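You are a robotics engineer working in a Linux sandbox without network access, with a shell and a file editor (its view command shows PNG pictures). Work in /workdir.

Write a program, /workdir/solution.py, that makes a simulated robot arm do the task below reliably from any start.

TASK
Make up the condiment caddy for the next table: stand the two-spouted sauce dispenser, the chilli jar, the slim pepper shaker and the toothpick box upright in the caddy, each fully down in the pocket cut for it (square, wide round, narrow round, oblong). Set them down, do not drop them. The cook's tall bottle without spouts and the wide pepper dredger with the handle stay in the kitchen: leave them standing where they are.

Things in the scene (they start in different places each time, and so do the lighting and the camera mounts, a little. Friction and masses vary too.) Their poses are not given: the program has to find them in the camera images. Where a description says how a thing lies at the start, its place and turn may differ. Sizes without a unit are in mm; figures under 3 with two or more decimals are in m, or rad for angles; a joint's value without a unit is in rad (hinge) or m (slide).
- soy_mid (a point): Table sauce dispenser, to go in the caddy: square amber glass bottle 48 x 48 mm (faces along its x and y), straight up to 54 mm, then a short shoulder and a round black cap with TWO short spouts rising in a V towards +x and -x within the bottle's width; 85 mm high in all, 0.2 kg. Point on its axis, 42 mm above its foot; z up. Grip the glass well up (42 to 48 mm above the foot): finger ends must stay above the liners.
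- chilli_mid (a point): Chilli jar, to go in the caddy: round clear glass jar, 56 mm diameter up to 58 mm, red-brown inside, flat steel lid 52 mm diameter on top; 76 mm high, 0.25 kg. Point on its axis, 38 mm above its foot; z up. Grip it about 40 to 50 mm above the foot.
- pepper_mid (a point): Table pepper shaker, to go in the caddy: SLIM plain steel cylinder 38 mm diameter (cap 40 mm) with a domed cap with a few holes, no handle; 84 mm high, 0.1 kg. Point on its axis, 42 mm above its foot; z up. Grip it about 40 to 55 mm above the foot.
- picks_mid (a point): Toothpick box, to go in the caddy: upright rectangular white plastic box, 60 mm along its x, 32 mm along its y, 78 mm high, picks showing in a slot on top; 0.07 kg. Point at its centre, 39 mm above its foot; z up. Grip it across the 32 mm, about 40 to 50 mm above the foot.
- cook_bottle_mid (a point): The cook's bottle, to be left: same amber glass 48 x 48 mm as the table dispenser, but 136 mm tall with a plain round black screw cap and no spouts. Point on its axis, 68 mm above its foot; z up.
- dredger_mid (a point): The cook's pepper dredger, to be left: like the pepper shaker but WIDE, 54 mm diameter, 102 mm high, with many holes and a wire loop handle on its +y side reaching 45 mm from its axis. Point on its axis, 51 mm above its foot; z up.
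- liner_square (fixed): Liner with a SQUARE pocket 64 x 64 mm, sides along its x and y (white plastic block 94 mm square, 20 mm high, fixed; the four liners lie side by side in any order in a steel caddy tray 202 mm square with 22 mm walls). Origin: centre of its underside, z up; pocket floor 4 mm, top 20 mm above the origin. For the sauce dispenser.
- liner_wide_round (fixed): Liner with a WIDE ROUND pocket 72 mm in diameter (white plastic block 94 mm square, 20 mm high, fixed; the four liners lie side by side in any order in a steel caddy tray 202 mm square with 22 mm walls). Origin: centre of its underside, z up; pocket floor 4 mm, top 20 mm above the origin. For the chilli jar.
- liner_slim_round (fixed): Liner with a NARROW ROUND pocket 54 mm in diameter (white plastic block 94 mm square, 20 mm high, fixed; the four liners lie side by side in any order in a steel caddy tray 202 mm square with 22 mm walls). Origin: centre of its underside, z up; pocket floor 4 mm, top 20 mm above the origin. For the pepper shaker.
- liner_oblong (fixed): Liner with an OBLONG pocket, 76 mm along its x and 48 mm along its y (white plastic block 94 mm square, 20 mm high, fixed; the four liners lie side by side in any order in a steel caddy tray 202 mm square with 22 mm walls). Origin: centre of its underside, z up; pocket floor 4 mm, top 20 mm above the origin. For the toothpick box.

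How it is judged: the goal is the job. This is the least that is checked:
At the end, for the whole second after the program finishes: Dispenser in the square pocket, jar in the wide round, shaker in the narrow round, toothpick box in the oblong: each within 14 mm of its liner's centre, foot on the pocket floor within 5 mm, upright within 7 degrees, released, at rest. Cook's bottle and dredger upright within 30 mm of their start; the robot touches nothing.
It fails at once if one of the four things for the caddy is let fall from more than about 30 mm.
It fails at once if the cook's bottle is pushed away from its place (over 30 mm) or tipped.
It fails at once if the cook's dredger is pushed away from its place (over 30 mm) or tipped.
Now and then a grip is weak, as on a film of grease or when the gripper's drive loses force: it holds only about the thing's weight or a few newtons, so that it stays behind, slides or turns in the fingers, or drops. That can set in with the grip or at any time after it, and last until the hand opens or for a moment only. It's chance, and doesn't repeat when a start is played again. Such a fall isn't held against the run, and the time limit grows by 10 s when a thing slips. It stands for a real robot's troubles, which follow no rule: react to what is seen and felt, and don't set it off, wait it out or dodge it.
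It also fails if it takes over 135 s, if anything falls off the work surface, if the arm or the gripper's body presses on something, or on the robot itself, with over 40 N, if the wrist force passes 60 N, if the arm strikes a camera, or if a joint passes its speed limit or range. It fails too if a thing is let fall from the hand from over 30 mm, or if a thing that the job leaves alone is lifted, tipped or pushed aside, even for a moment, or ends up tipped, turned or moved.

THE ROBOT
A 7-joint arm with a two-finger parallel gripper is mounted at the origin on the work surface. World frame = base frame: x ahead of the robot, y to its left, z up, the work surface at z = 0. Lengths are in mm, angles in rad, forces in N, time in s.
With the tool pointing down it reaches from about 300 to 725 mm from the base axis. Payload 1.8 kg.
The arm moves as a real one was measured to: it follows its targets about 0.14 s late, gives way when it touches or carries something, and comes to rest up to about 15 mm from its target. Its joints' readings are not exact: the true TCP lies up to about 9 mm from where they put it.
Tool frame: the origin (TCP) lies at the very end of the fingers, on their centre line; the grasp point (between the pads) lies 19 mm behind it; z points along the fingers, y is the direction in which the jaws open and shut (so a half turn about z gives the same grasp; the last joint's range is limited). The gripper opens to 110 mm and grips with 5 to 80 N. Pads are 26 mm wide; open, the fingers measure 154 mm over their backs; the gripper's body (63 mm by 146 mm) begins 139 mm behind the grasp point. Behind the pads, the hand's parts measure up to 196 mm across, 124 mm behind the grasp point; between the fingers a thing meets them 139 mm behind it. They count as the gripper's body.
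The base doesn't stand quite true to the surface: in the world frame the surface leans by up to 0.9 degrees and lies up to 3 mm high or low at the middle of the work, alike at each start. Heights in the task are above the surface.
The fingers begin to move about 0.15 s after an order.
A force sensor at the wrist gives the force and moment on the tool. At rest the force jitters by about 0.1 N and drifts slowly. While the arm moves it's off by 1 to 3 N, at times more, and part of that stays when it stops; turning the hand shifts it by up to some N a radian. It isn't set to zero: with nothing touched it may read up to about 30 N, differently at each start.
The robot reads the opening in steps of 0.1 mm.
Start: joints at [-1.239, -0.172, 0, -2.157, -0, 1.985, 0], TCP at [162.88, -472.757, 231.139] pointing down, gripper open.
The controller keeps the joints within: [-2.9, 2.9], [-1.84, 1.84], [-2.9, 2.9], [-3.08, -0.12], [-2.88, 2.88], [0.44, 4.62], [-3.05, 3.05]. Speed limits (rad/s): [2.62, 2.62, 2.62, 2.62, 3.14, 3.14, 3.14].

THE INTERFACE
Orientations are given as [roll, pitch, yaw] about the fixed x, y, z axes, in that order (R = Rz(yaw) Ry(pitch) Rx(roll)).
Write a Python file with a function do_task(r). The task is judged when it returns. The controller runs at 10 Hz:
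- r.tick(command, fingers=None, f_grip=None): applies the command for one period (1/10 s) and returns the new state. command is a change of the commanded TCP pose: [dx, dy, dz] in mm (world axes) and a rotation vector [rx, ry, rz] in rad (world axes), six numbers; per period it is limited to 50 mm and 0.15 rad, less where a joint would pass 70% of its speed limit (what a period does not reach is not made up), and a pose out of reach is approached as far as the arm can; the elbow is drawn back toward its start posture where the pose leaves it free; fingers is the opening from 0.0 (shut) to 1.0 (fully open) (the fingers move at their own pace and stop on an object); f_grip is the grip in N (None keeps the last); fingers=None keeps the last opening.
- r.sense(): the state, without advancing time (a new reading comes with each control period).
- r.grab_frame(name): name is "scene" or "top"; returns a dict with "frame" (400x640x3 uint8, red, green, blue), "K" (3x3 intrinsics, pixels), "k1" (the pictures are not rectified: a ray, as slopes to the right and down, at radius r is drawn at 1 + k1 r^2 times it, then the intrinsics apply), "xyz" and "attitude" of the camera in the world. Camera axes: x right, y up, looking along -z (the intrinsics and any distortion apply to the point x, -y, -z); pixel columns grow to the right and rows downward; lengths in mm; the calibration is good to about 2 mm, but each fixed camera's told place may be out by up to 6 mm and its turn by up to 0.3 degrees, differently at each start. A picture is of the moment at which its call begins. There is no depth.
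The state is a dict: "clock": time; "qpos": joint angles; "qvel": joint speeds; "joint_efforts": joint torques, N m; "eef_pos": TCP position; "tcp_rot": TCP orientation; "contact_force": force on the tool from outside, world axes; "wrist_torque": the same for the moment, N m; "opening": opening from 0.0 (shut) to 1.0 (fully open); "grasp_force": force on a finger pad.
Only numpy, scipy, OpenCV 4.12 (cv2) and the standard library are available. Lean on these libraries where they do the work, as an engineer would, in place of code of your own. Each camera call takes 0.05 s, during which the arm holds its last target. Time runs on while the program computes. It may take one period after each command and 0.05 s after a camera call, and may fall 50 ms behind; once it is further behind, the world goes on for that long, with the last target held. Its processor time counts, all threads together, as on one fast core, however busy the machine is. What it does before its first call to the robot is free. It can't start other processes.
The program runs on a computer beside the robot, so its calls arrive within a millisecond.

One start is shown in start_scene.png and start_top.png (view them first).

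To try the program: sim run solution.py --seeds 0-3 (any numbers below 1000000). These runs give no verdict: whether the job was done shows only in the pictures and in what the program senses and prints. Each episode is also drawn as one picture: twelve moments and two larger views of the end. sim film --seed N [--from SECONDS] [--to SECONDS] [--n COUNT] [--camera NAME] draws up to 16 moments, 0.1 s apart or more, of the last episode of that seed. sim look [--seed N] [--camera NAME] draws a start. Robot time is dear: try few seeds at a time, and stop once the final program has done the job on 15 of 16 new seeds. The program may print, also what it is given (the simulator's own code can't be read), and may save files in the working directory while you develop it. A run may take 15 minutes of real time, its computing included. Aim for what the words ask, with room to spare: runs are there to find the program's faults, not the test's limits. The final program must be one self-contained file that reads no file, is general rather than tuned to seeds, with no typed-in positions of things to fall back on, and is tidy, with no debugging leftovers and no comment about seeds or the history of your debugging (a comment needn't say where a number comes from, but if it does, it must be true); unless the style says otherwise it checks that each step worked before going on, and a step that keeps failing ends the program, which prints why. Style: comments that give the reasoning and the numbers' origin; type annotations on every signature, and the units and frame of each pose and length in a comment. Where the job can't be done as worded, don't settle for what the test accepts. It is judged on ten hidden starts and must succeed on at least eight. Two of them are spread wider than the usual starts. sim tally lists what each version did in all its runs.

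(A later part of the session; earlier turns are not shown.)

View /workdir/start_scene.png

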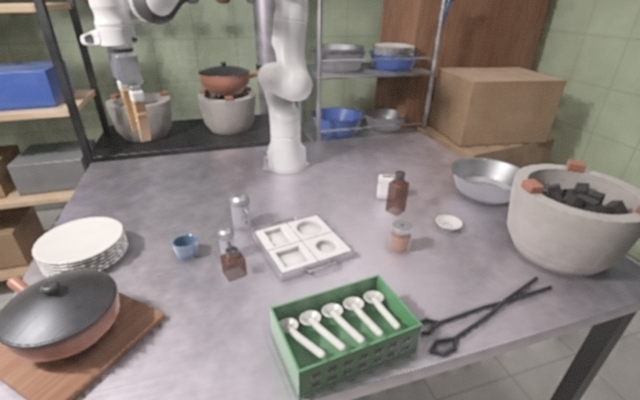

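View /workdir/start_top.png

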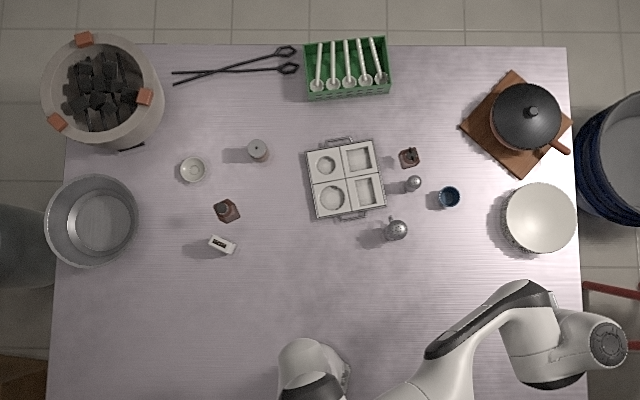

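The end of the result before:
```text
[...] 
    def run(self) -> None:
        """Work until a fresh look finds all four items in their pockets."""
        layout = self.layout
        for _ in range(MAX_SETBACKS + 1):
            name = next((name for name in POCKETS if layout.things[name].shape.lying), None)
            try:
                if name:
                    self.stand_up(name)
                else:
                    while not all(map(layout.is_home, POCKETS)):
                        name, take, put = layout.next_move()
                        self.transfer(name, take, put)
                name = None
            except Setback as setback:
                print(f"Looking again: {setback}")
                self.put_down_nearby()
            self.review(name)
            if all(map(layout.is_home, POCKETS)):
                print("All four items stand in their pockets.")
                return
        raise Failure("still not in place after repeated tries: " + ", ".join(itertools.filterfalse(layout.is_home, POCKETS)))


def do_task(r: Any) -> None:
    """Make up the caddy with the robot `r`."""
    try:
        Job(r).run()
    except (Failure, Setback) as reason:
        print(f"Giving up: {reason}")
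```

```bash
cd /workdir; python3 - <<'E'
s=open('solution.py').read()
def R(a,b):
    global s
    assert s.count(a)==1,a
    s=s.replace(a,b)
R("""        tips = Template.of([(edge[near], weights[near] / near.sum()), tint(inside, WARM, 0.6), tint(outside, WARM, -0.6)])
""","""        tips = Template.of([(edge[near], weights[near] / near.sum()),
                            tint(inside, WARM, 0.6), tint(outside, WARM, -0.6)])
""")
R("""            arm.move(turn(swing) @ [540.0, 0, SAFE_HEIGHT + 15], Rotation.from_euler("xz", [lean, swing]) * pointing_down(0))
""","""            leaning = Rotation.from_euler("xz", [lean, swing]) * pointing_down(0)
            arm.move(turn(swing) @ [540.0, 0, SAFE_HEIGHT + 15], leaning)
""")
R("""            return all(distance_to(other.shape, other.pose, pose[None])[0] > 12 for other in self.layout.things.values())
""","""            return all(distance_to(other.shape, other.pose, pose[None])[0] > 12
                       for other in self.layout.things.values())
""")
R("""        layout.things[name] = Find(SHAPES[name], np.r_[spot, bearing(spin.apply(axes[:, 0])) + np.pi / 2 * (
            width > thick), 0])
""","""        # Its x axis now points where its top did, or across that if the box lay on a broad face.
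        yaw = bearing(spin.apply(axes[:, 0])) + (np.pi / 2 if width > thick else 0.0)
        layout.things[name] = Find(SHAPES[name], np.r_[spot, yaw, 0])
""")
R("""        raise Failure("still not in place after repeated tries: " + ", ".join(itertools.filterfalse(layout.is_home, POCKETS)))
""","""        astray = ", ".join(name for name in POCKETS if not layout.is_home(name))
        raise Failure(f"still not in place after repeated tries: {astray}")
""")
open('solution.py','w').write(s)
E
awk 'length>120' solution.py; python3 -c "import solution"; python3 -m pyflakes solution.py 2>&1 | head; cp solution.py v.py; time python3 tv.py 'range(132)' 2>&1 | tail -15; cat wrap.py endv.py
```

```text
117 2.1 5.1s cad 1.13 lm 6 0.6 [-0.3 -0.6  1.7] soy 2.32/1.42 cook 2.58/1.68 pick 1.35/0.45 cup 1.89/0.99 chil 0.98/0.53 pepp 0.84/0.39 dred 1.17/0.52 dish 1.08/0.63 
118 2.1 5.1s cad 1.19 lm 6 0.7 [-0.7  4.1 -1.2] soy 2.65/1.33 cook 2.80/1.90 pick 1.96/1.06 cup 2.24/1.34 chil 1.19/0.43 pepp 1.12/0.60 dred 1.47/0.92 dish 1.05/0.60 
119 2.1 5.1s cad 1.17 lm 6 0.4 [-0.5 -1.3 -0.4] soy 2.58/1.68 cook 2.65/1.75 pick 1.73/0.83 cup 1.97/1.07 chil 1.05/0.56 pepp 1.11/0.66 dred 1.02/0.37 dish 1.00/0.55 
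120 2.0 4.8s cad 1.22 lm 6 0.4 [-0.6  4.  -3.2] soy 2.59/1.69 cook 3.01/2.10 pick 1.99/1.09 cup 2.12/1.22 chil 1.15/0.68 pepp 0.97/0.45 dred 0.88/0.28 dish 1.19/0.74 
121 2.0 4.9s cad 1.12 lm 7 0.6 [-0.8  2.9  3.8] soy 2.40/1.24 cook 2.45/1.55 pick 1.32/0.42 cup 1.98/1.08 chil 1.03/0.58 pepp 1.21/0.71 dred 1.25/0.62 dish 0.73/0.28 
122 2.0 4.9s cad 1.21 lm 7 4.2 [-0.5  0.  -0.4] soy 2.36/1.01 cook 2.53/1.38 pick 1.68/0.78 cup 2.19/1.29 chil 1.07/0.62 pepp 1.29/0.84 dred 1.34/0.70 dish 0.74/0.29 
123 2.0 4.9s cad 1.12 lm 7 0.6 [-0.5  6.  -2.9] soy 2.58/1.68 cook 2.72/1.82 pick 1.46/0.56 cup 2.09/1.19 chil 1.16/0.71 pepp 1.27/0.82 dred 1.05/0.44 dish 1.02/0.57 
124 2.0 4.9s cad 1.20 lm 6 0.5 [0.6 0.5 3. ] soy 2.46/1.56 cook 2.42/1.52 pick 1.58/0.68 cup 2.08/1.18 chil 0.92/0.47 pepp 1.35/0.78 dred 0.84/0.09![633. 382.][788.   3.] dish 1.14/0.69 
125 2.0 4.9s cad 1.18 lm 6 0.4 [-0.8 -3.4  3.3] soy 2.59/1.69 cook 2.55/1.65 pick 1.35/0.45 cup 1.47/0.57 chil 1.14/0.67 pepp 1.02/0.45 dred 0.98/0.40 dish 0.94/0.49 
126 2.1 5.1s cad 1.15 lm 7 1.1 [-0.5  1.5  1.5] soy 2.39/1.49 cook 2.52/1.62 pick 1.34/0.44 cup 1.65/0.75 chil 0.90/0.45 pepp 1.05/0.60 dred 1.04/0.38 dish 0.94/0.49 
127 2.1 5.1s cad 1.22 lm 7 0.9 [-0.3  0.1  2.9] soy 2.80/1.90 cook 2.84/1.94 pick 1.34/0.44 cup 2.25/1.35 chil 1.10/0.65 pepp 1.30/0.85 dred 1.28/0.50 dish 0.84/0.39 
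128 2.2 5.1s cad 1.19 lm 6 1.5 [-0.4  6.   1.7] soy 2.46/1.51 cook 2.54/1.52 pick 1.63/0.73 cup 2.12/1.22 chil 1.15/0.70 pepp 1.26/0.80 dred 1.15/0.54 dish 1.06/0.61 
129 2.0 4.9s cad 1.22 lm 6 1.1 [-0.8  0.2  6. ] soy 2.60/1.70 cook 2.57/1.67 pick 1.17/0.27 cup 1.74/0.84 chil 0.97/0.52 pepp 1.11/0.66 dred 0.93/0.30 dish 0.96/0.51 
130 2.0 4.9s cad 1.12 lm 7 1.5 [-0.4  2.6  1.9] soy 2.64/1.58 cook 2.57/1.58 pick 1.86/0.96 cup 2.18/1.28 chil 1.11/0.65 pepp 1.28/0.82 dred 1.10/0.42 dish 1.16/0.71 
131 2.0 4.9s cad 1.20 lm 7 1.0 [ 0.2 -8.2 -3.5] soy 2.70/1.80 cook 2.81/1.91 pick 1.50/0.60 cup 2.12/1.22 chil 1.15/0.70 pepp 1.22/0.53 dred 1.03/0.47 dish 1.08/0.63 


_do=do_task
class _Rec:
    def __init__(s,r): s.r=r;s.log=[];s.frames=[]
    def sense(s): return s.r.sense()
    def tick(s,c,f=None,g=None):
        st=s.r.tick(c,f,g);s.log.append((np.array(c),f,st,_A[0].goal.copy() if _A else None,_A[0].tcp if _A else None));return st
    def grab_frame(s,n):
        f=s.r.grab_frame(n);s.frames.append((n,f,s.r.sense()));return f
_A=[]
_ai=Arm.__init__
def _i(s,*a): _ai(s,*a);_A.append(s)
Arm.__init__=_i
def do_task(r):
    import pickle
    R=_Rec(r);_A.clear()
    try:_do(R)
    finally:
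        k=int(abs(R.frames[0][1]['xyz'][0])*1000)%100000;print('log',k)
        pickle.dump((R.log,R.frames),open(f'data/run{k}.pkl','wb'))
import sys,pickle
from com import *
L=[]
for k in sys.argv[1:]:
    log,fr=pickle.load(open(f'data/run{k}.pkl','rb'))
    import v as V
    class F:
        i=0
        def grab_frame(s,n): s.i+=1;return fr[s.i-1][1]
    e=V.Eyes(F());e.look();c=e.find_caddy();col=[]
    for n in('top','scene'):
        fs=[f for m,f,s in fr if m==n][-4:];a=np.mean([f['frame'] for f in fs],0,dtype=np.float32)
        p=proj(fs[0],[*c[:2],30]);a=cv2.resize(cv2.getRectSubPix(a,(120,110),tuple(map(float,p))),None,fx=4,fy=4,interpolation=cv2.INTER_CUBIC)
        a=np.clip(a*130/np.median(a),0,255).astype(np.uint8);cv2.putText(a,k,(3,14),0,.5,(255,255,0));col.append(a)
    L.append(np.vstack(col))
while len(L)>4 and len(L)%4:L.append(L[0]*0)
cv2.imwrite('s.png',np.vstack([np.hstack(L[i:i+4]) for i in range(0,len(L),4)])[...,::-1])

real	3m6.858s
user	11m21.289s
sys	0m3.643s
```

```bash
cd /workdir; sim run solution.py --seeds 300-303; ls -t pics | head -5
```

```text
seed 300: ran (72.9 s, 6.0 s of it while the program computed)
  peaks (forces smoothed over 0.04 s; joint_speed as a share of its limit): {'wrist_N': 6.88, 'joint_speed': 0.45}
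  printed:
    Gripping again: the grip on picks went weak
    All four items stand in their pockets.
seed 301: ran (69.19 s, 6.09 s of it while the program computed)
  peaks (forces smoothed over 0.04 s; joint_speed as a share of its limit): {'wrist_N': 5.54, 'joint_speed': 0.45}
  printed:
    All four items stand in their pockets.
seed 302: ran (70.57 s, 6.17 s of it while the program computed)
  peaks (forces smoothed over 0.04 s; joint_speed as a share of its limit): {'wrist_N': 6.6, 'joint_speed': 0.53}
  printed:
    All four items stand in their pockets.
seed 303: ran (70.26 s, 6.06 s of it while the program computed)
  peaks (forces smoothed over 0.04 s; joint_speed as a share of its limit): {'wrist_N': 7.53, 'joint_speed': 0.49}
  printed:
    All four items stand in their pockets.
seed 300 drawn, picture: /workdir/pics/film_30_300.png
seed 301 drawn, picture: /workdir/pics/film_30_301.png
seed 302 drawn, picture: /workdir/pics/film_30_302.png
seed 303 drawn, picture: /workdir/pics/film_30_303.png
4 run
film_30_303.png
film_30_302.png
film_30_301.png
film_30_300.png
look_258.png
```

View /workdir/pics/film_30_300.png

```bash
cd /workdir; python3 -c "
import cv2;print(cv2.imread('pics/film_30_300.png').shape)"; sim tally | tail -12
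```

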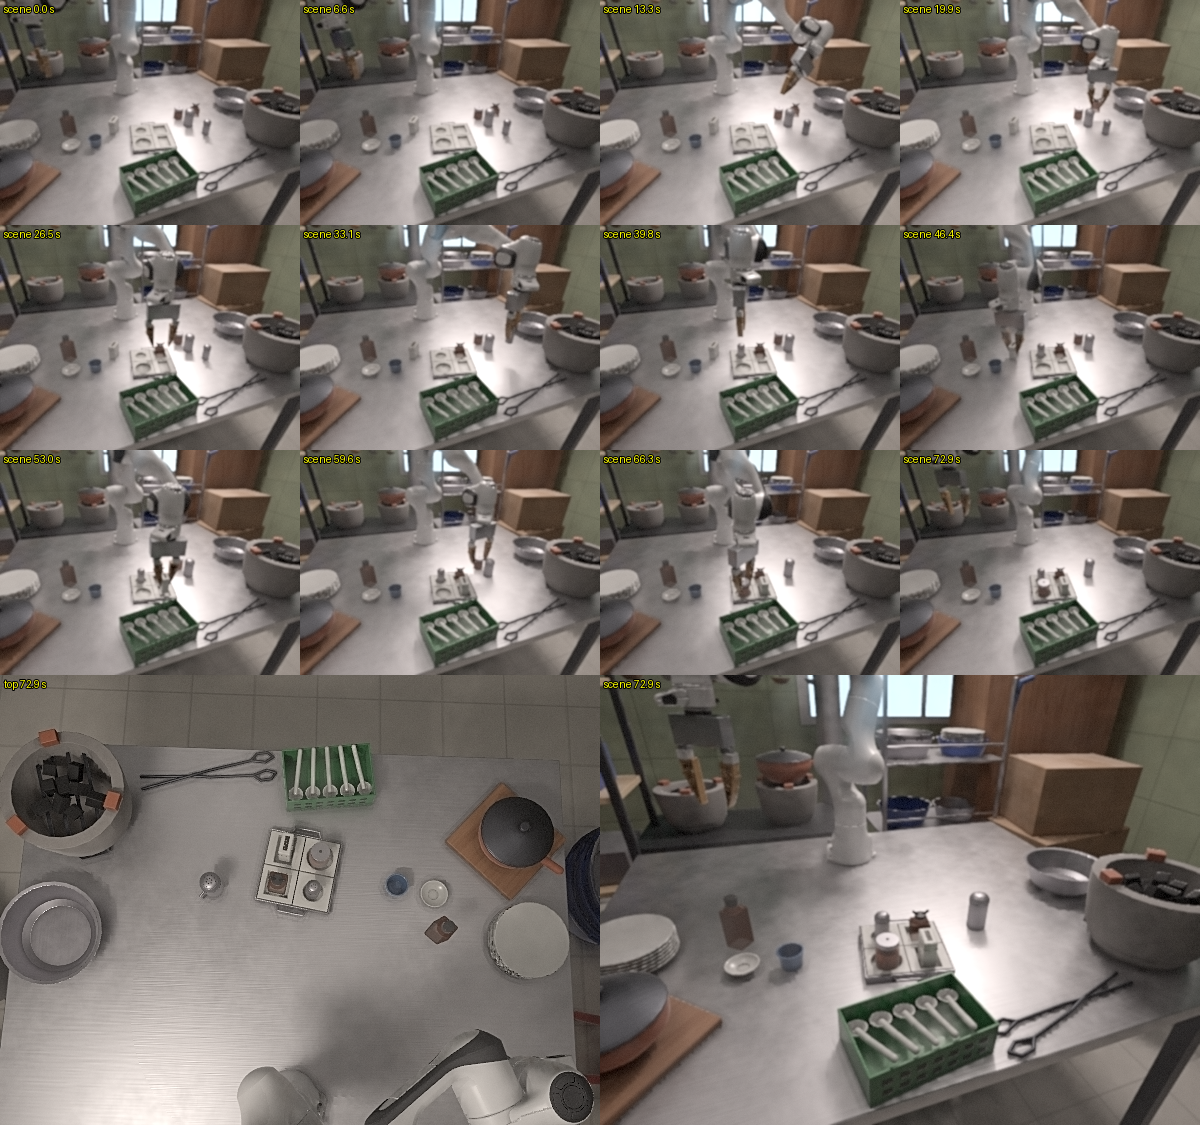

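```text
(1125, 1200, 3)
version 1, cap.py: 2 runs, on seeds 0-1; peak wrist force 0 N, highest fall 0 mm, largest shift of a thing to be left alone 0 mm
version 2, cap.py: 10 runs, on seeds 2-11; peak wrist force 0 N, highest fall 0 mm, largest shift of a thing to be left alone 0 mm
version 3, exp1.py: 1 runs, on seeds 0; peak wrist force 12 N, highest fall 0 mm, largest shift of a thing to be left alone 0 mm
version 4, dev.py: 1 runs, on seeds 0; peak wrist force 10 N, highest fall 0 mm, largest shift of a thing to be left alone 0 mm
version 5, dev.py: 1 runs, on seeds 0; peak wrist force 9 N, highest fall 0 mm, largest shift of a thing to be left alone 0 mm
version 6, dev.py: 4 runs, on seeds 1-4; peak wrist force 8 N, highest fall 0 mm, largest shift of a thing to be left alone 0 mm
version 7, dev.py: 3 runs, on seeds 1-3; peak wrist force 8 N, highest fall 0 mm, largest shift of a thing to be left alone 0 mm
version 8, dev.py: 4 runs, on seeds 1-4; peak wrist force 8 N, highest fall 2 mm, largest shift of a thing to be left alone 0 mm
version 9, solution.py as it stands: 4 runs, on seeds 300-303; peak wrist force 8 N, highest fall 0 mm, largest shift of a thing to be left alone 0 mm
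```

```bash
cd /workdir; cat > ends.py <<'E'
import sys,glob,cv2,numpy as np
L=[]
for s in sys.argv[1:]:
    f=sorted(glob.glob(f'pics/film_*_{s}.png'),key=lambda p:int(p.split('_')[1]))[-1]
    a=cv2.imread(f)
    t=cv2.resize(a[740:1000,120:480],None,fx=2,fy=2,interpolation=cv2.INTER_CUBIC)
    c=cv2.resize(a[830:1050,690:1050],(720,440),interpolation=cv2.INTER_CUBIC)
    x=np.vstack([t,c]);cv2.putText(x,s,(5,25),0,.9,(0,255,255),2);L.append(x)
cv2.imwrite('e.png',np.hstack(L))
E
python3 ends.py 301 302 303
```

View /workdir/e.png

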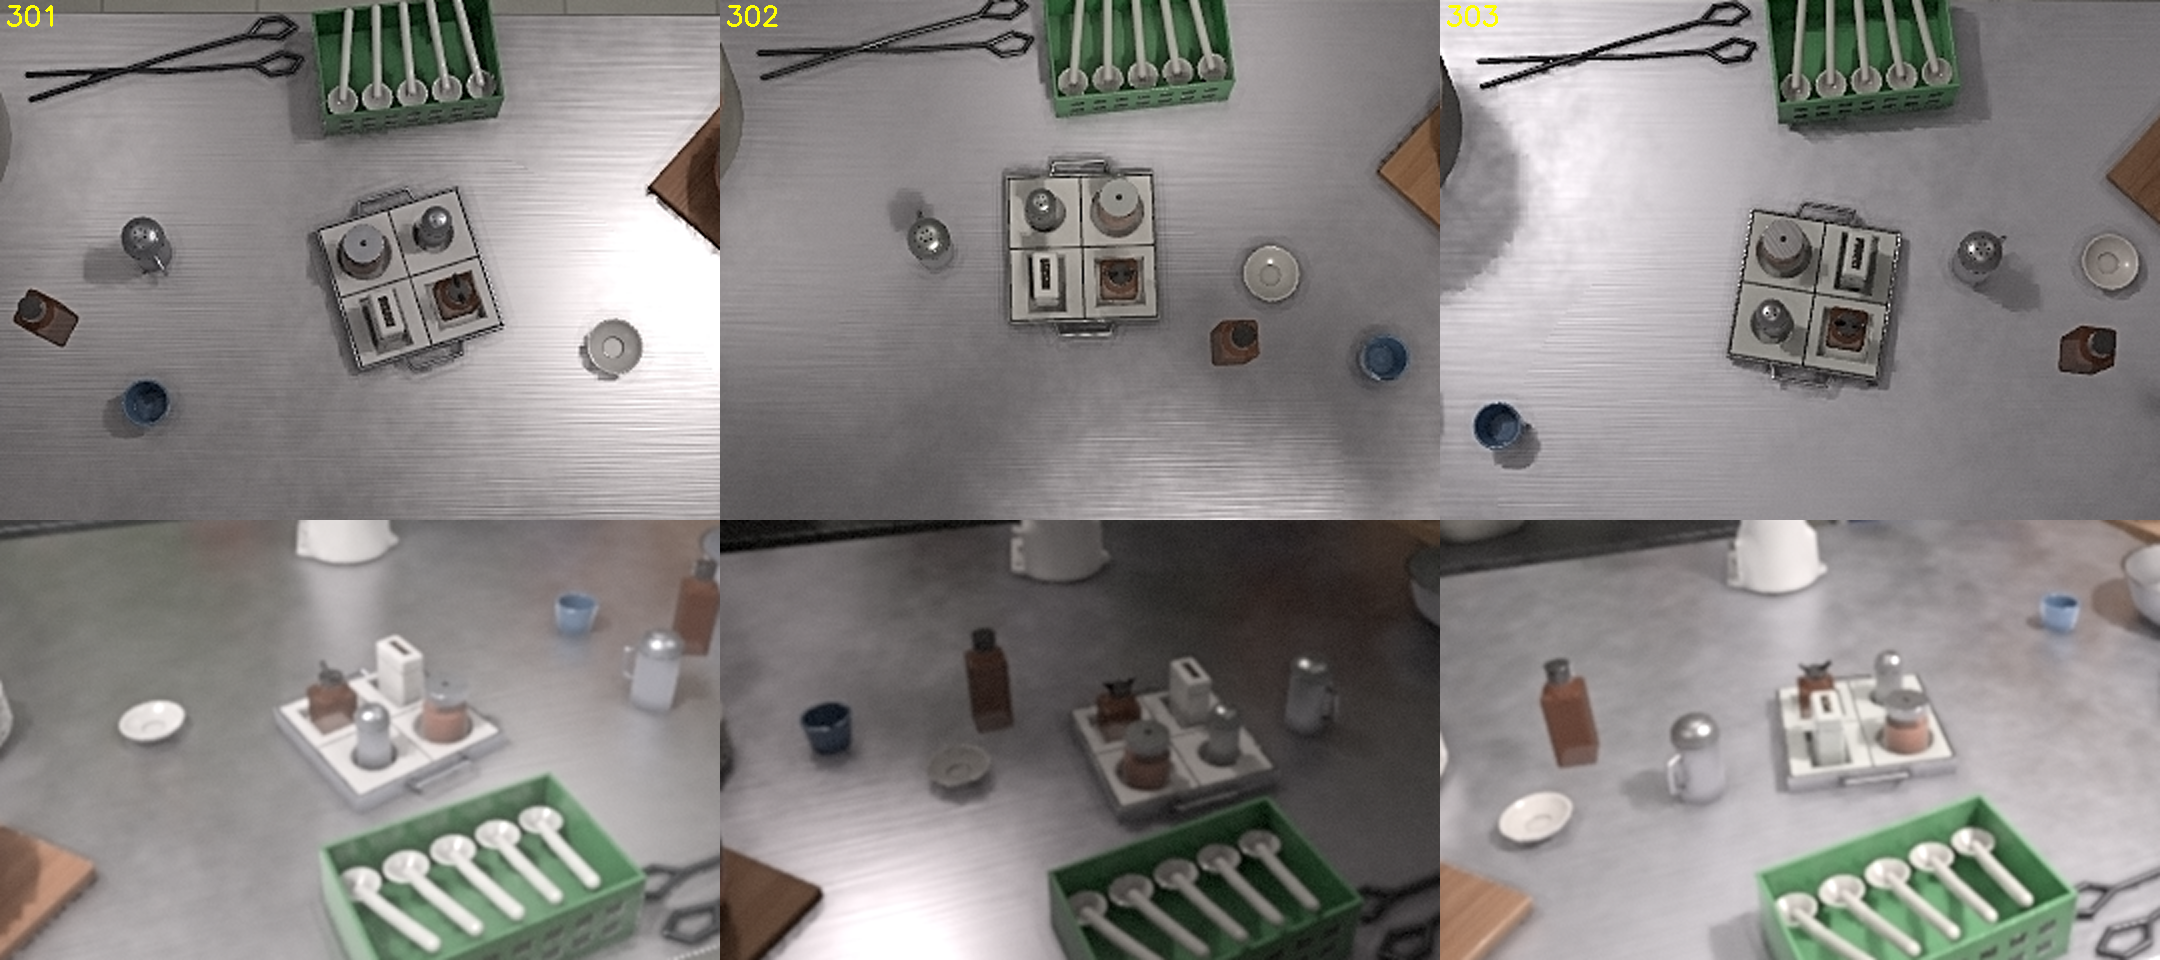

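```bash
cd /workdir; sim run solution.py --seeds 304-307 | grep -v drawn; python3 ends.py 304 305 306 307; sim tally | tail -1
```

View /workdir/e.png

```text
seed 304: ran (70.82 s, 5.92 s of it while the program computed)
  peaks (forces smoothed over 0.04 s; joint_speed as a share of its limit): {'wrist_N': 7.07, 'joint_speed': 0.46}
  printed:
    All four items stand in their pockets.
seed 305: ran (71.33 s, 6.33 s of it while the program computed)
  peaks (forces smoothed over 0.04 s; joint_speed as a share of its limit): {'wrist_N': 6.6, 'joint_speed': 0.53}
  printed:
    All four items stand in their pockets.
seed 306: ran (69.43 s, 5.83 s of it while the program computed)
  peaks (forces smoothed over 0.04 s; joint_speed as a share of its limit): {'wrist_N': 7.65, 'joint_speed': 0.45}
  printed:
    All four items stand in their pockets.
seed 307: ran (71.58 s, 6.08 s of it while the program computed)
  peaks (forces smoothed over 0.04 s; joint_speed as a share of its limit): {'wrist_N': 6.32, 'joint_speed': 0.53}
  printed:
    All four items stand in their pockets.
4 run
version 9, solution.py as it stands: 8 runs, on seeds 300-307; peak wrist force 8 N, highest fall 0 mm, largest shift of a thing to be left alone 0 mm
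```

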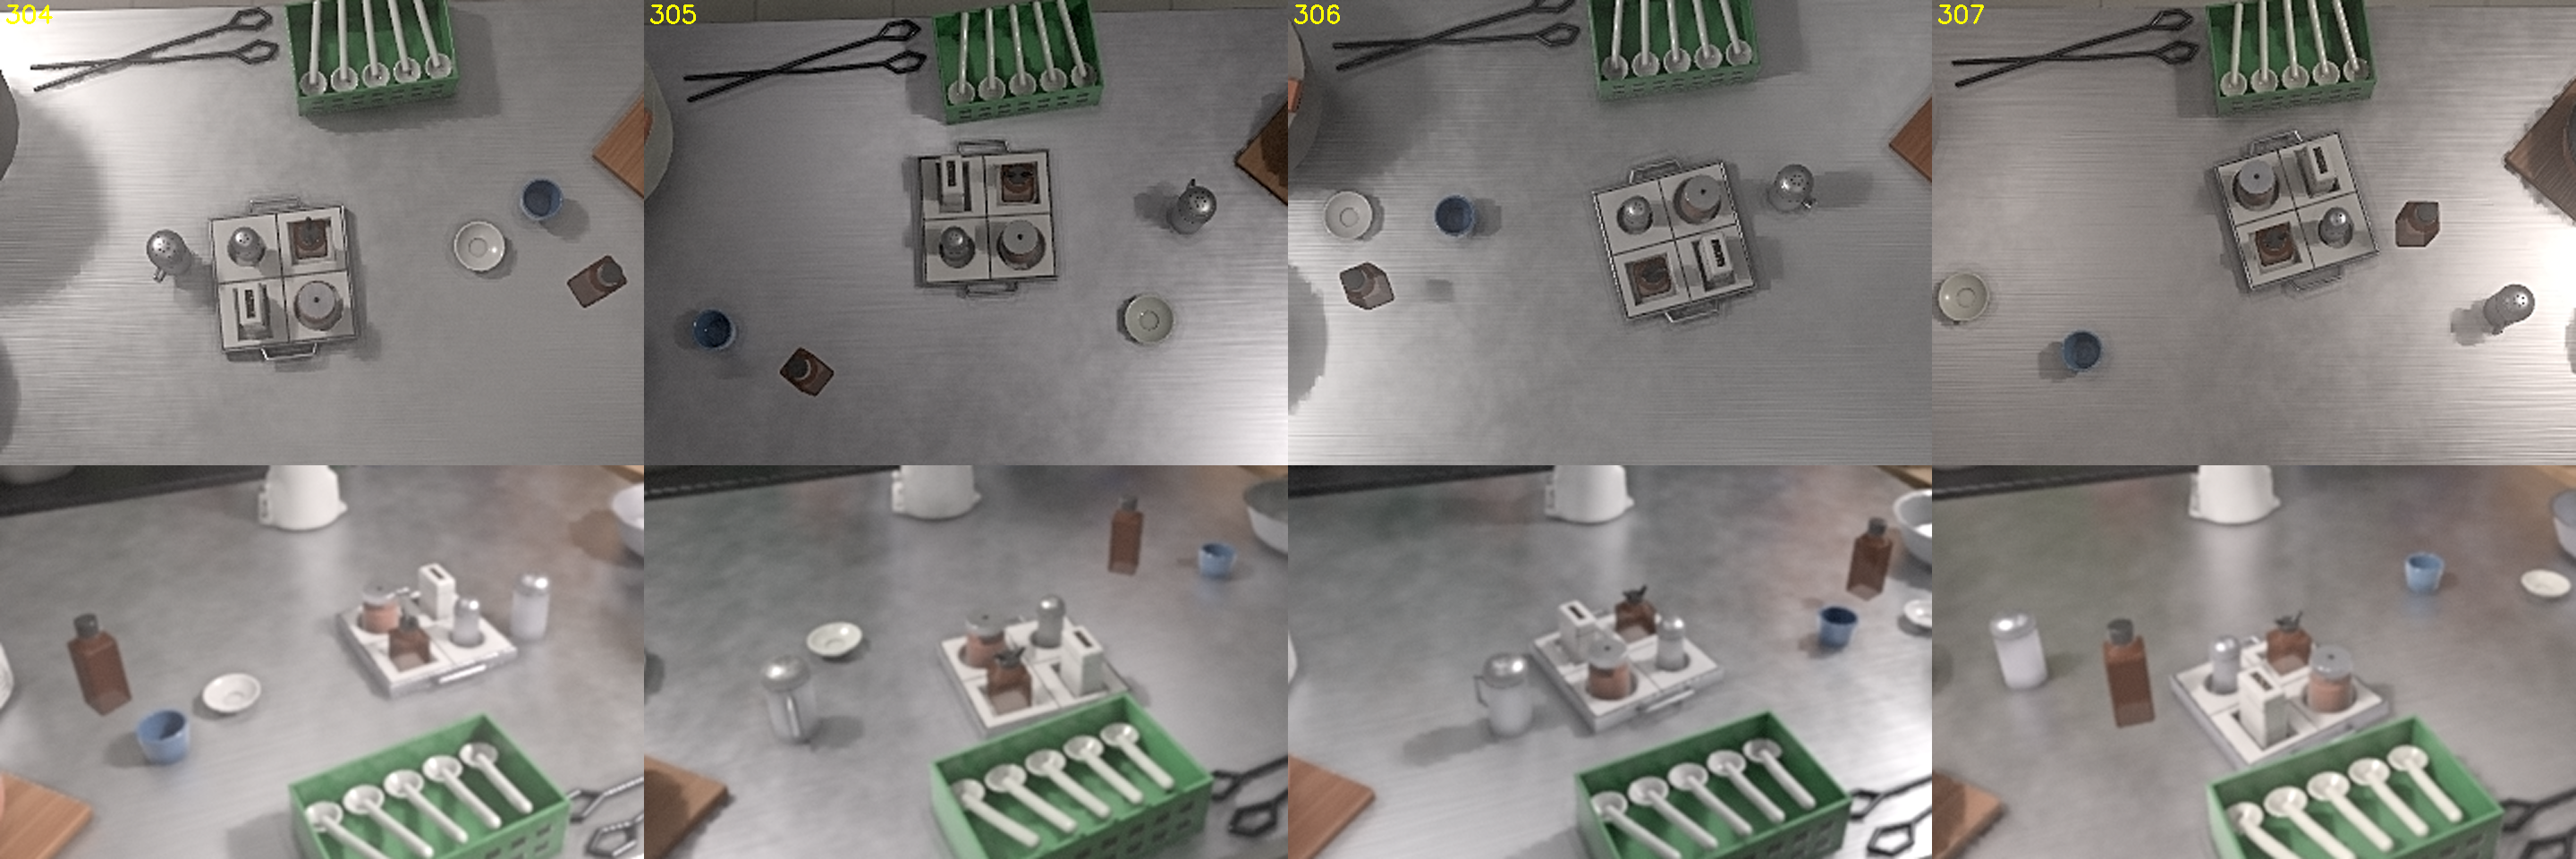

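```bash
cd /workdir; sim run solution.py --seeds 308-311 | grep -v drawn; python3 ends.py 308 309 310 311; sim tally | tail -1
```

View /workdir/e.png

```text
seed 308: ran (71.46 s, 6.16 s of it while the program computed)
  peaks (forces smoothed over 0.04 s; joint_speed as a share of its limit): {'wrist_N': 5.95, 'joint_speed': 0.48}
  printed:
    All four items stand in their pockets.
seed 309: ran (72.23 s, 6.12 s of it while the program computed)
  peaks (forces smoothed over 0.04 s; joint_speed as a share of its limit): {'wrist_N': 5.82, 'joint_speed': 0.45}
  printed:
    All four items stand in their pockets.
seed 310: ran (73.58 s, 6.18 s of it while the program computed)
  peaks (forces smoothed over 0.04 s; joint_speed as a share of its limit): {'wrist_N': 6.49, 'joint_speed': 0.52}
  printed:
    All four items stand in their pockets.
seed 311: ran (70.85 s, 6.15 s of it while the program computed)
  peaks (forces smoothed over 0.04 s; joint_speed as a share of its limit): {'wrist_N': 6.45, 'joint_speed': 0.61}
  printed:
    All four items stand in their pockets.
4 run
version 9, solution.py as it stands: 12 runs, on seeds 300-311; peak wrist force 8 N, highest fall 0 mm, largest shift of a thing to be left alone 7 mm
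```

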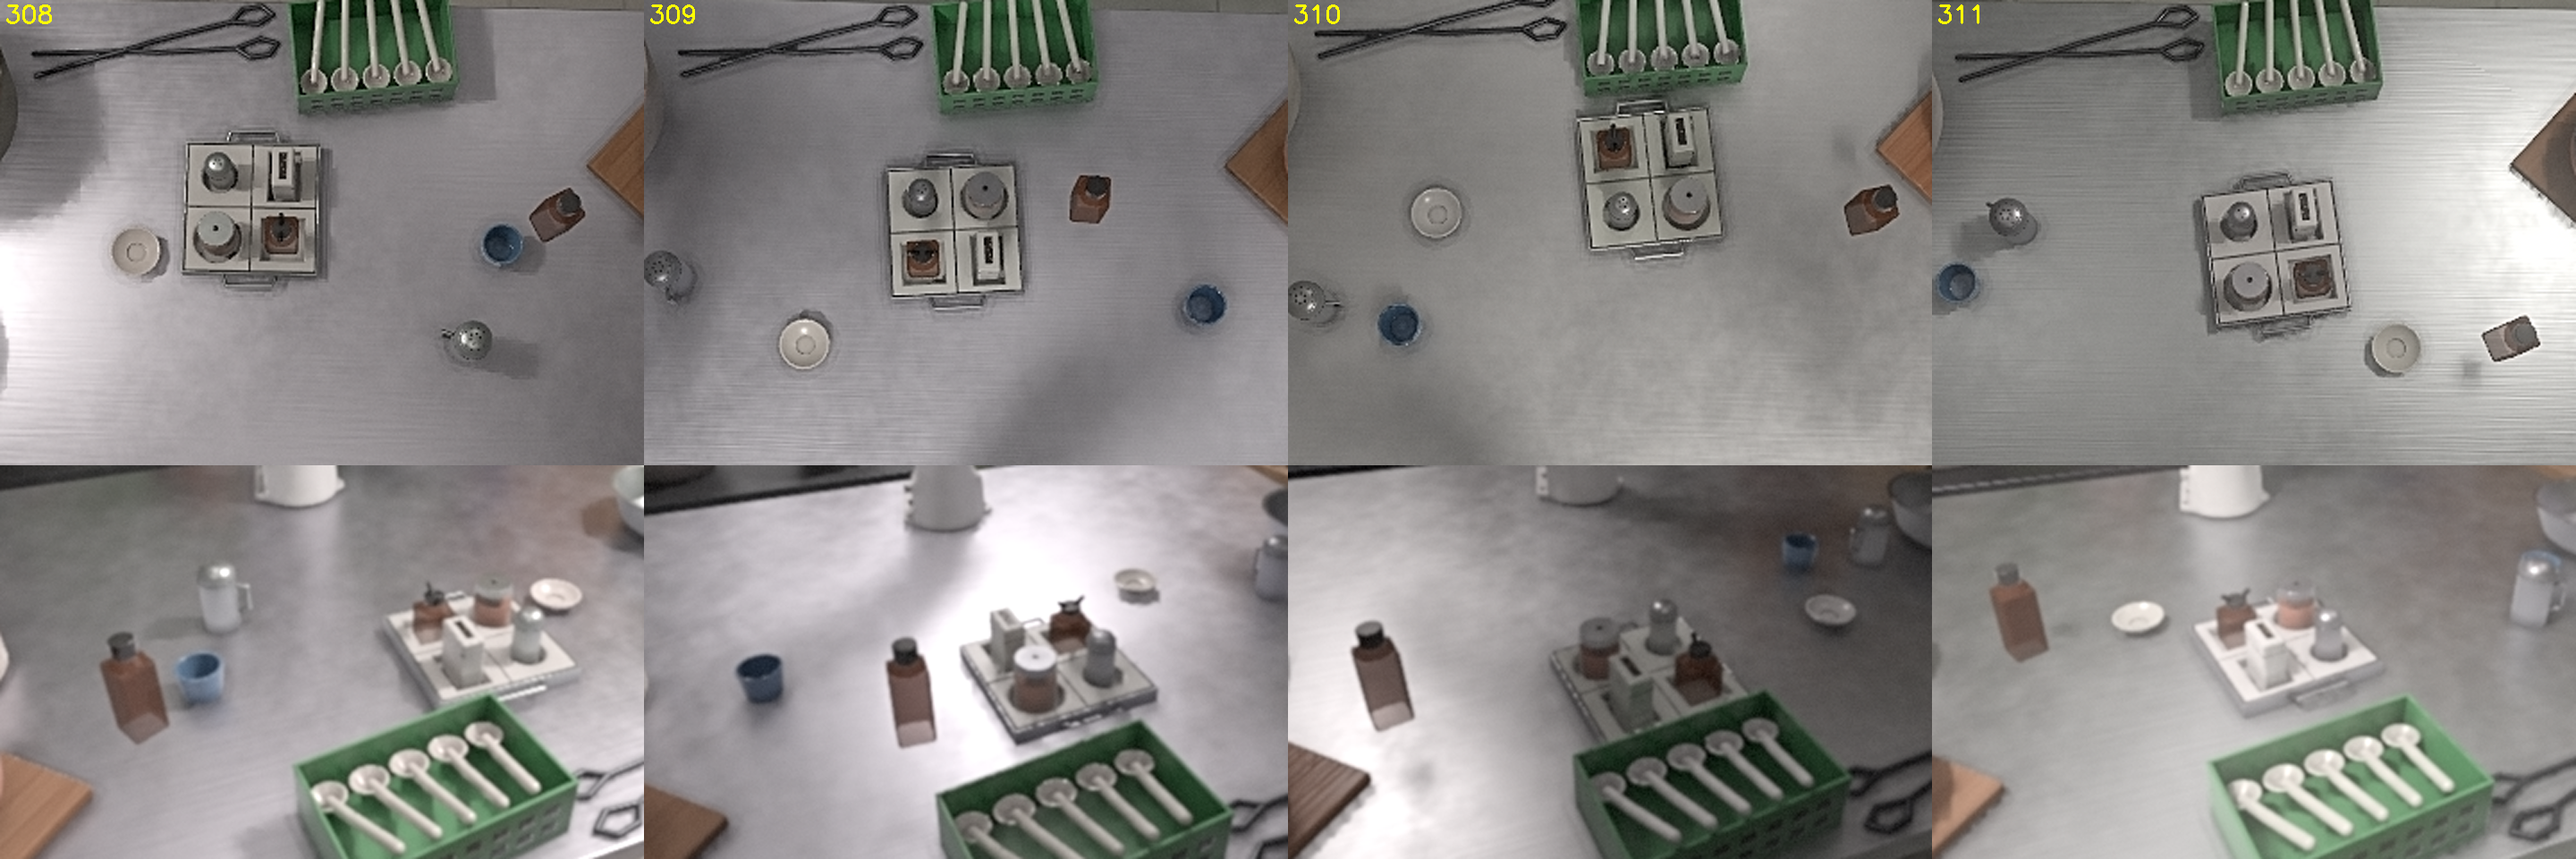

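```bash
cd /workdir; sim tally --help 2>&1 | head; sim film --help 2>&1 | head -20; for s in 308 309 310 311; do sim film --seed $s --from 0 --to 75 --n 2 --camera top; done
```

```text
usage: sim tally [-h] [program]

positional arguments:
  program

options:
  -h, --help  show this help message and exit
usage: sim film [-h] [--seed SEED] [--from START] [--to STOP] [--n N]
                [--camera CAMERA]

options:
  -h, --help       show this help message and exit
  --seed SEED
  --from START
  --to STOP
  --n N
  --camera CAMERA
picture: /workdir/pics/part_1_308.png
picture: /workdir/pics/part_2_309.png
picture: /workdir/pics/part_3_310.png
picture: /workdir/pics/part_4_311.png
```

```bash
cd /workdir; python3 -c "
import cv2,numpy as np
L=[]
for i,s in enumerate(range(308,312)):
    a=cv2.imread(f'pics/part_{i+1}_{s}.png');print(a.shape);L.append(a)
cv2.imwrite('e.png',np.vstack(L))"
```

View /workdir/e.png

```text
(450, 1200, 3)
(450, 1200, 3)
(450, 1200, 3)
(450, 1200, 3)
```

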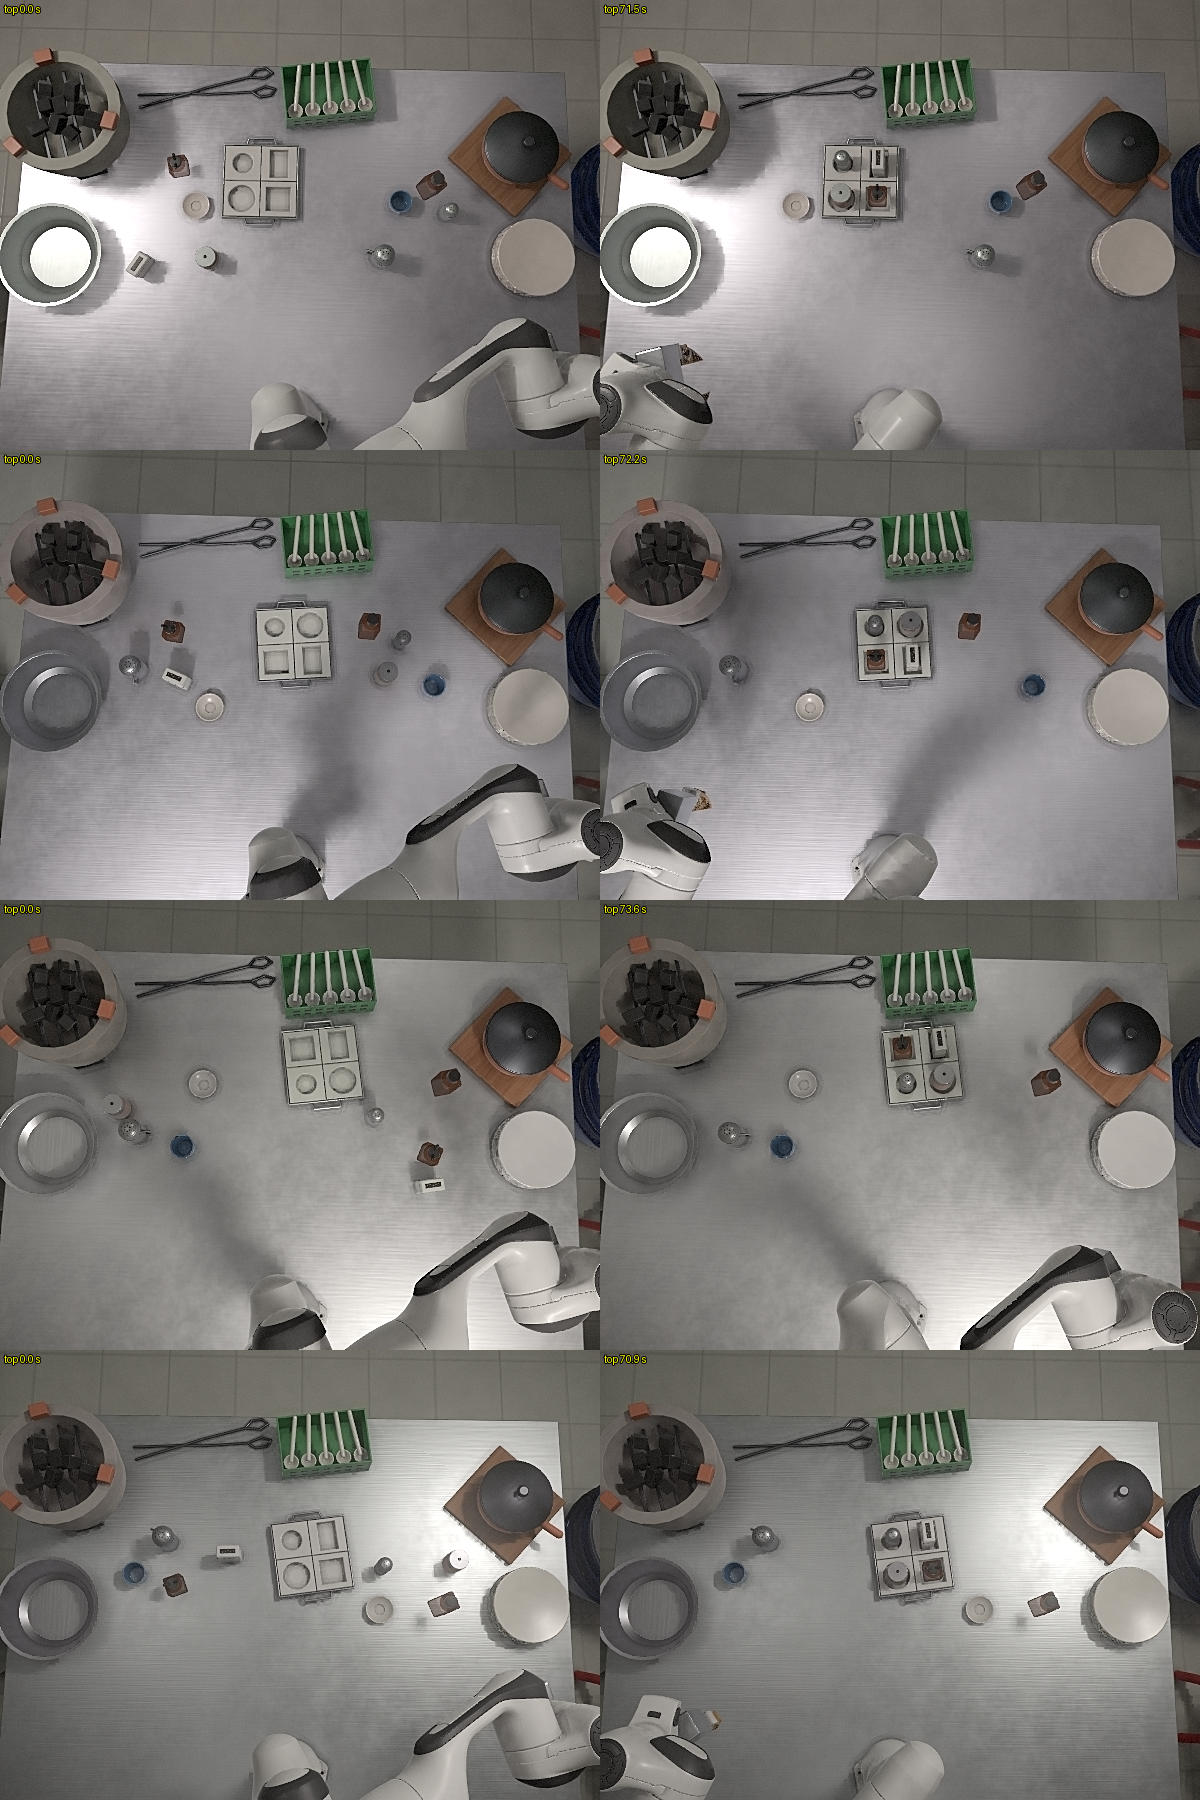

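```bash
cd /workdir; sim film --seed 310 --from 15 --to 70 --n 16 --camera scene; sim look --seed 310 --camera top;  sim look --seed 310; cat tv.py; cat com.py
```

```text
picture: /workdir/pics/part_5_310.png
picture: /workdir/pics/look_259.png
picture: /workdir/pics/look_260.png
import sys,time,pickle,numpy as np,cv2,importlib
from com import load
import v as V
from multiprocessing import Pool
def allsets(): return [load(i) for i in range(12)]+pickle.load(open('data/looks.pkl','rb'))+pickle.load(open('data/looks2.pkl','rb'))
class Fake:
    def __init__(s,d):s.d=d
    def grab_frame(s,n):return s.d[n]
def run(d):
    t=time.process_time();e=V.Eyes(Fake(d));e.look()
    c=e.find_caddy();P=e.find_pockets(c);t1=time.process_time()-t
    e.add_landmark(V.CADDY,c,22,9);e.calibration.solve()
    c,cs=e.refine(V.CADDY,c,e.cues)
    O=[];old=V.assign
    def hook(o,l):O.append((o,l));return old(o,l)
    V.assign=hook;F=e.find_things(c);V.assign=old;T={n:f.pose for n,f in F.items()}
    for n,f in F.items():
        if n not in('cup','dish'):e.add_landmark(f.shape,f.pose,f.shape.size[2]*.6,2.5)
    e.calibration.solve();mis=e.calibration.misfits(e.calibration.unknowns)
    txt=f'{t1:.1f} {time.process_time()-t:.1f}s cad {cs:.2f} lm {len(mis)} {np.abs(mis).max():.1f} {np.round(e.calibration.table*[1,1e3,1e3],1)} '
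    for oo,l in O:
      tot=sum(f.score-l for f in old(oo,l).values())
      for n in oo:
        if n not in T: txt+=n+' NONE ';continue
        o=dict(oo);o[n]=[f for f in oo[n] if V.apart(f.pose,T[n])>46];A=old(o,l);m=tot-sum(f.score-l for f in A.values());alt=A.get(n)
        txt+=f"{n[:4]} {F[n].score:.2f}/{m:.2f}"+(f"!{T[n][:2].round()}{alt.pose[:2].round() if alt else None} " if m<.2 else " ")
    ims=[]
    for cam,(x0,y0) in(('top',(110,80)),('scene',(100,140))):
        a=d[cam]['frame'][y0:y0+210,x0:x0+420];a=cv2.resize(np.clip(a*130/np.median(a),0,255),None,fx=2,fy=2,interpolation=cv2.INTER_CUBIC).clip(0,255).astype(np.uint8)
        for n,sp,p in [(n,V.SHAPES[n],p) for n,p in T.items()]+[(n,V.Shape(rims=[V.POCKETS[n]]),p*[1,1,1,0]) for n,p in P.items()]:
            tp=e.template(cam,sp,p,2);px=(tp.pixels[np.abs(tp.weights[:,:2]).sum(1)>0]-[x0,y0]+.5)*2
            for u in px: cv2.circle(a,tuple(u.astype(int)),0,(255,255,0))
            if cam=='top':cv2.putText(a,n[:4],tuple((px.max(0)-[15,0]).astype(int)),0,.45,(255,0,0))
        ims.append(a)
    return txt,np.hstack(ims),(c,P,T,e.calibration)
if __name__=='__main__':
    D=allsets();idx=eval(sys.argv[1])
    R=Pool(4).map(run,[D[i] for i in idx])
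    for i,r in zip(idx,R):print(i,r[0])
    pickle.dump({i:r for i,r in zip(idx,R)},open('data/res.pkl','wb'))
    cv2.imwrite('t.png',np.vstack([r[1] for r in R[:5]])[...,::-1])
import numpy as np,cv2,pickle
from scipy.spatial.transform import Rotation as Rot
def proj(f,P):
    R=Rot.from_euler('xyz',f['attitude']).as_matrix()
    q=(np.asarray(P,float)-f['xyz'])@R
    u=q[...,0]/-q[...,2]; v=q[...,1]/q[...,2]
    d=1+f['k1']*(u*u+v*v);K=f['K']
    return np.stack([K[0,0]*u*d+K[0,2],K[1,1]*v*d+K[1,2]],-1)
def rect(f,img,z,res=1.,xr=(250,800),yr=(-480,480)):
    X,Y=np.meshgrid(np.arange(xr[1],xr[0],-res),np.arange(yr[1],yr[0],-res),indexing='ij')
    p=proj(f,np.stack([X,Y,X*0+z],-1)).astype(np.float32)
    return cv2.remap(img,p[...,0],p[...,1],cv2.INTER_CUBIC)
def load(i):
    s,fr=pickle.load(open(f'data/cap{i}.pkl','rb'))
    return {n:dict(fr[n][0],frame=np.mean([a['frame'] for a in fr[n]],0).astype(np.float32)) for n in fr}
```

View /workdir/pics/part_5_310.png

```bash
cd /workdir; ls; grep -l looks2 *.py; cat $(grep -l 'looks2.pkl.,.wb' *.py | head -1); cat cap.py
```

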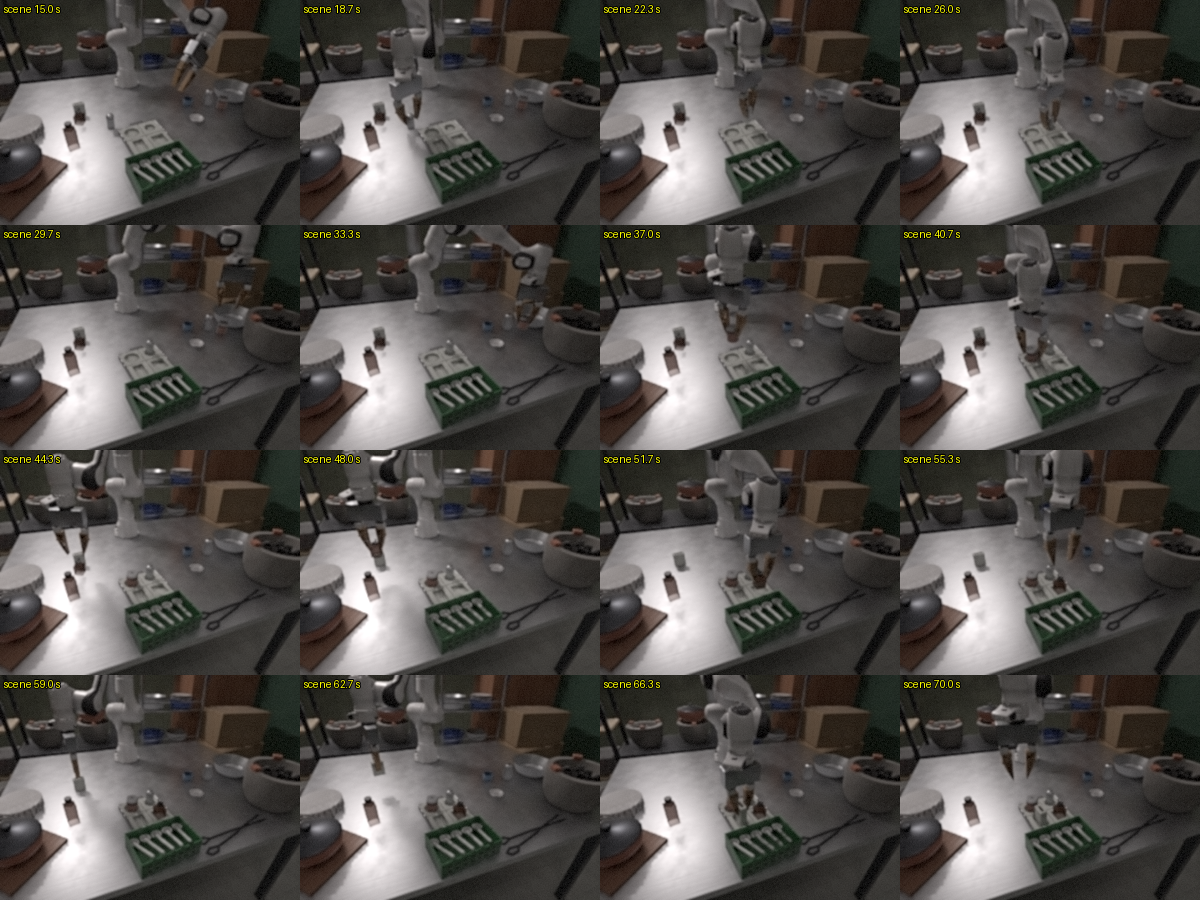

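```text
cap.py
com.py
data
dev.py
e.png
ends.py
endv.py
exp1.py
knock.py
mid.py
mklook.py
o.txt
o2.txt
p1.py
p2.py
p3.py
pics
rev.py
rev2.py
s.png
show.py
sight.py
slide.py
solution.py
st.py
start_scene.png
start_top.png
t.png
tune.py
tv.py
v.py
wrap.py
tv.py
import numpy as np, pickle, os
def do_task(r):
    s=r.sense()
    fr={n:[r.grab_frame(n) for _ in range(3)] for n in ("top","scene")}
    i=len([f for f in os.listdir('data') if f.startswith('cap')])
    pickle.dump((s,fr),open(f'data/cap{i}.pkl','wb'))
```

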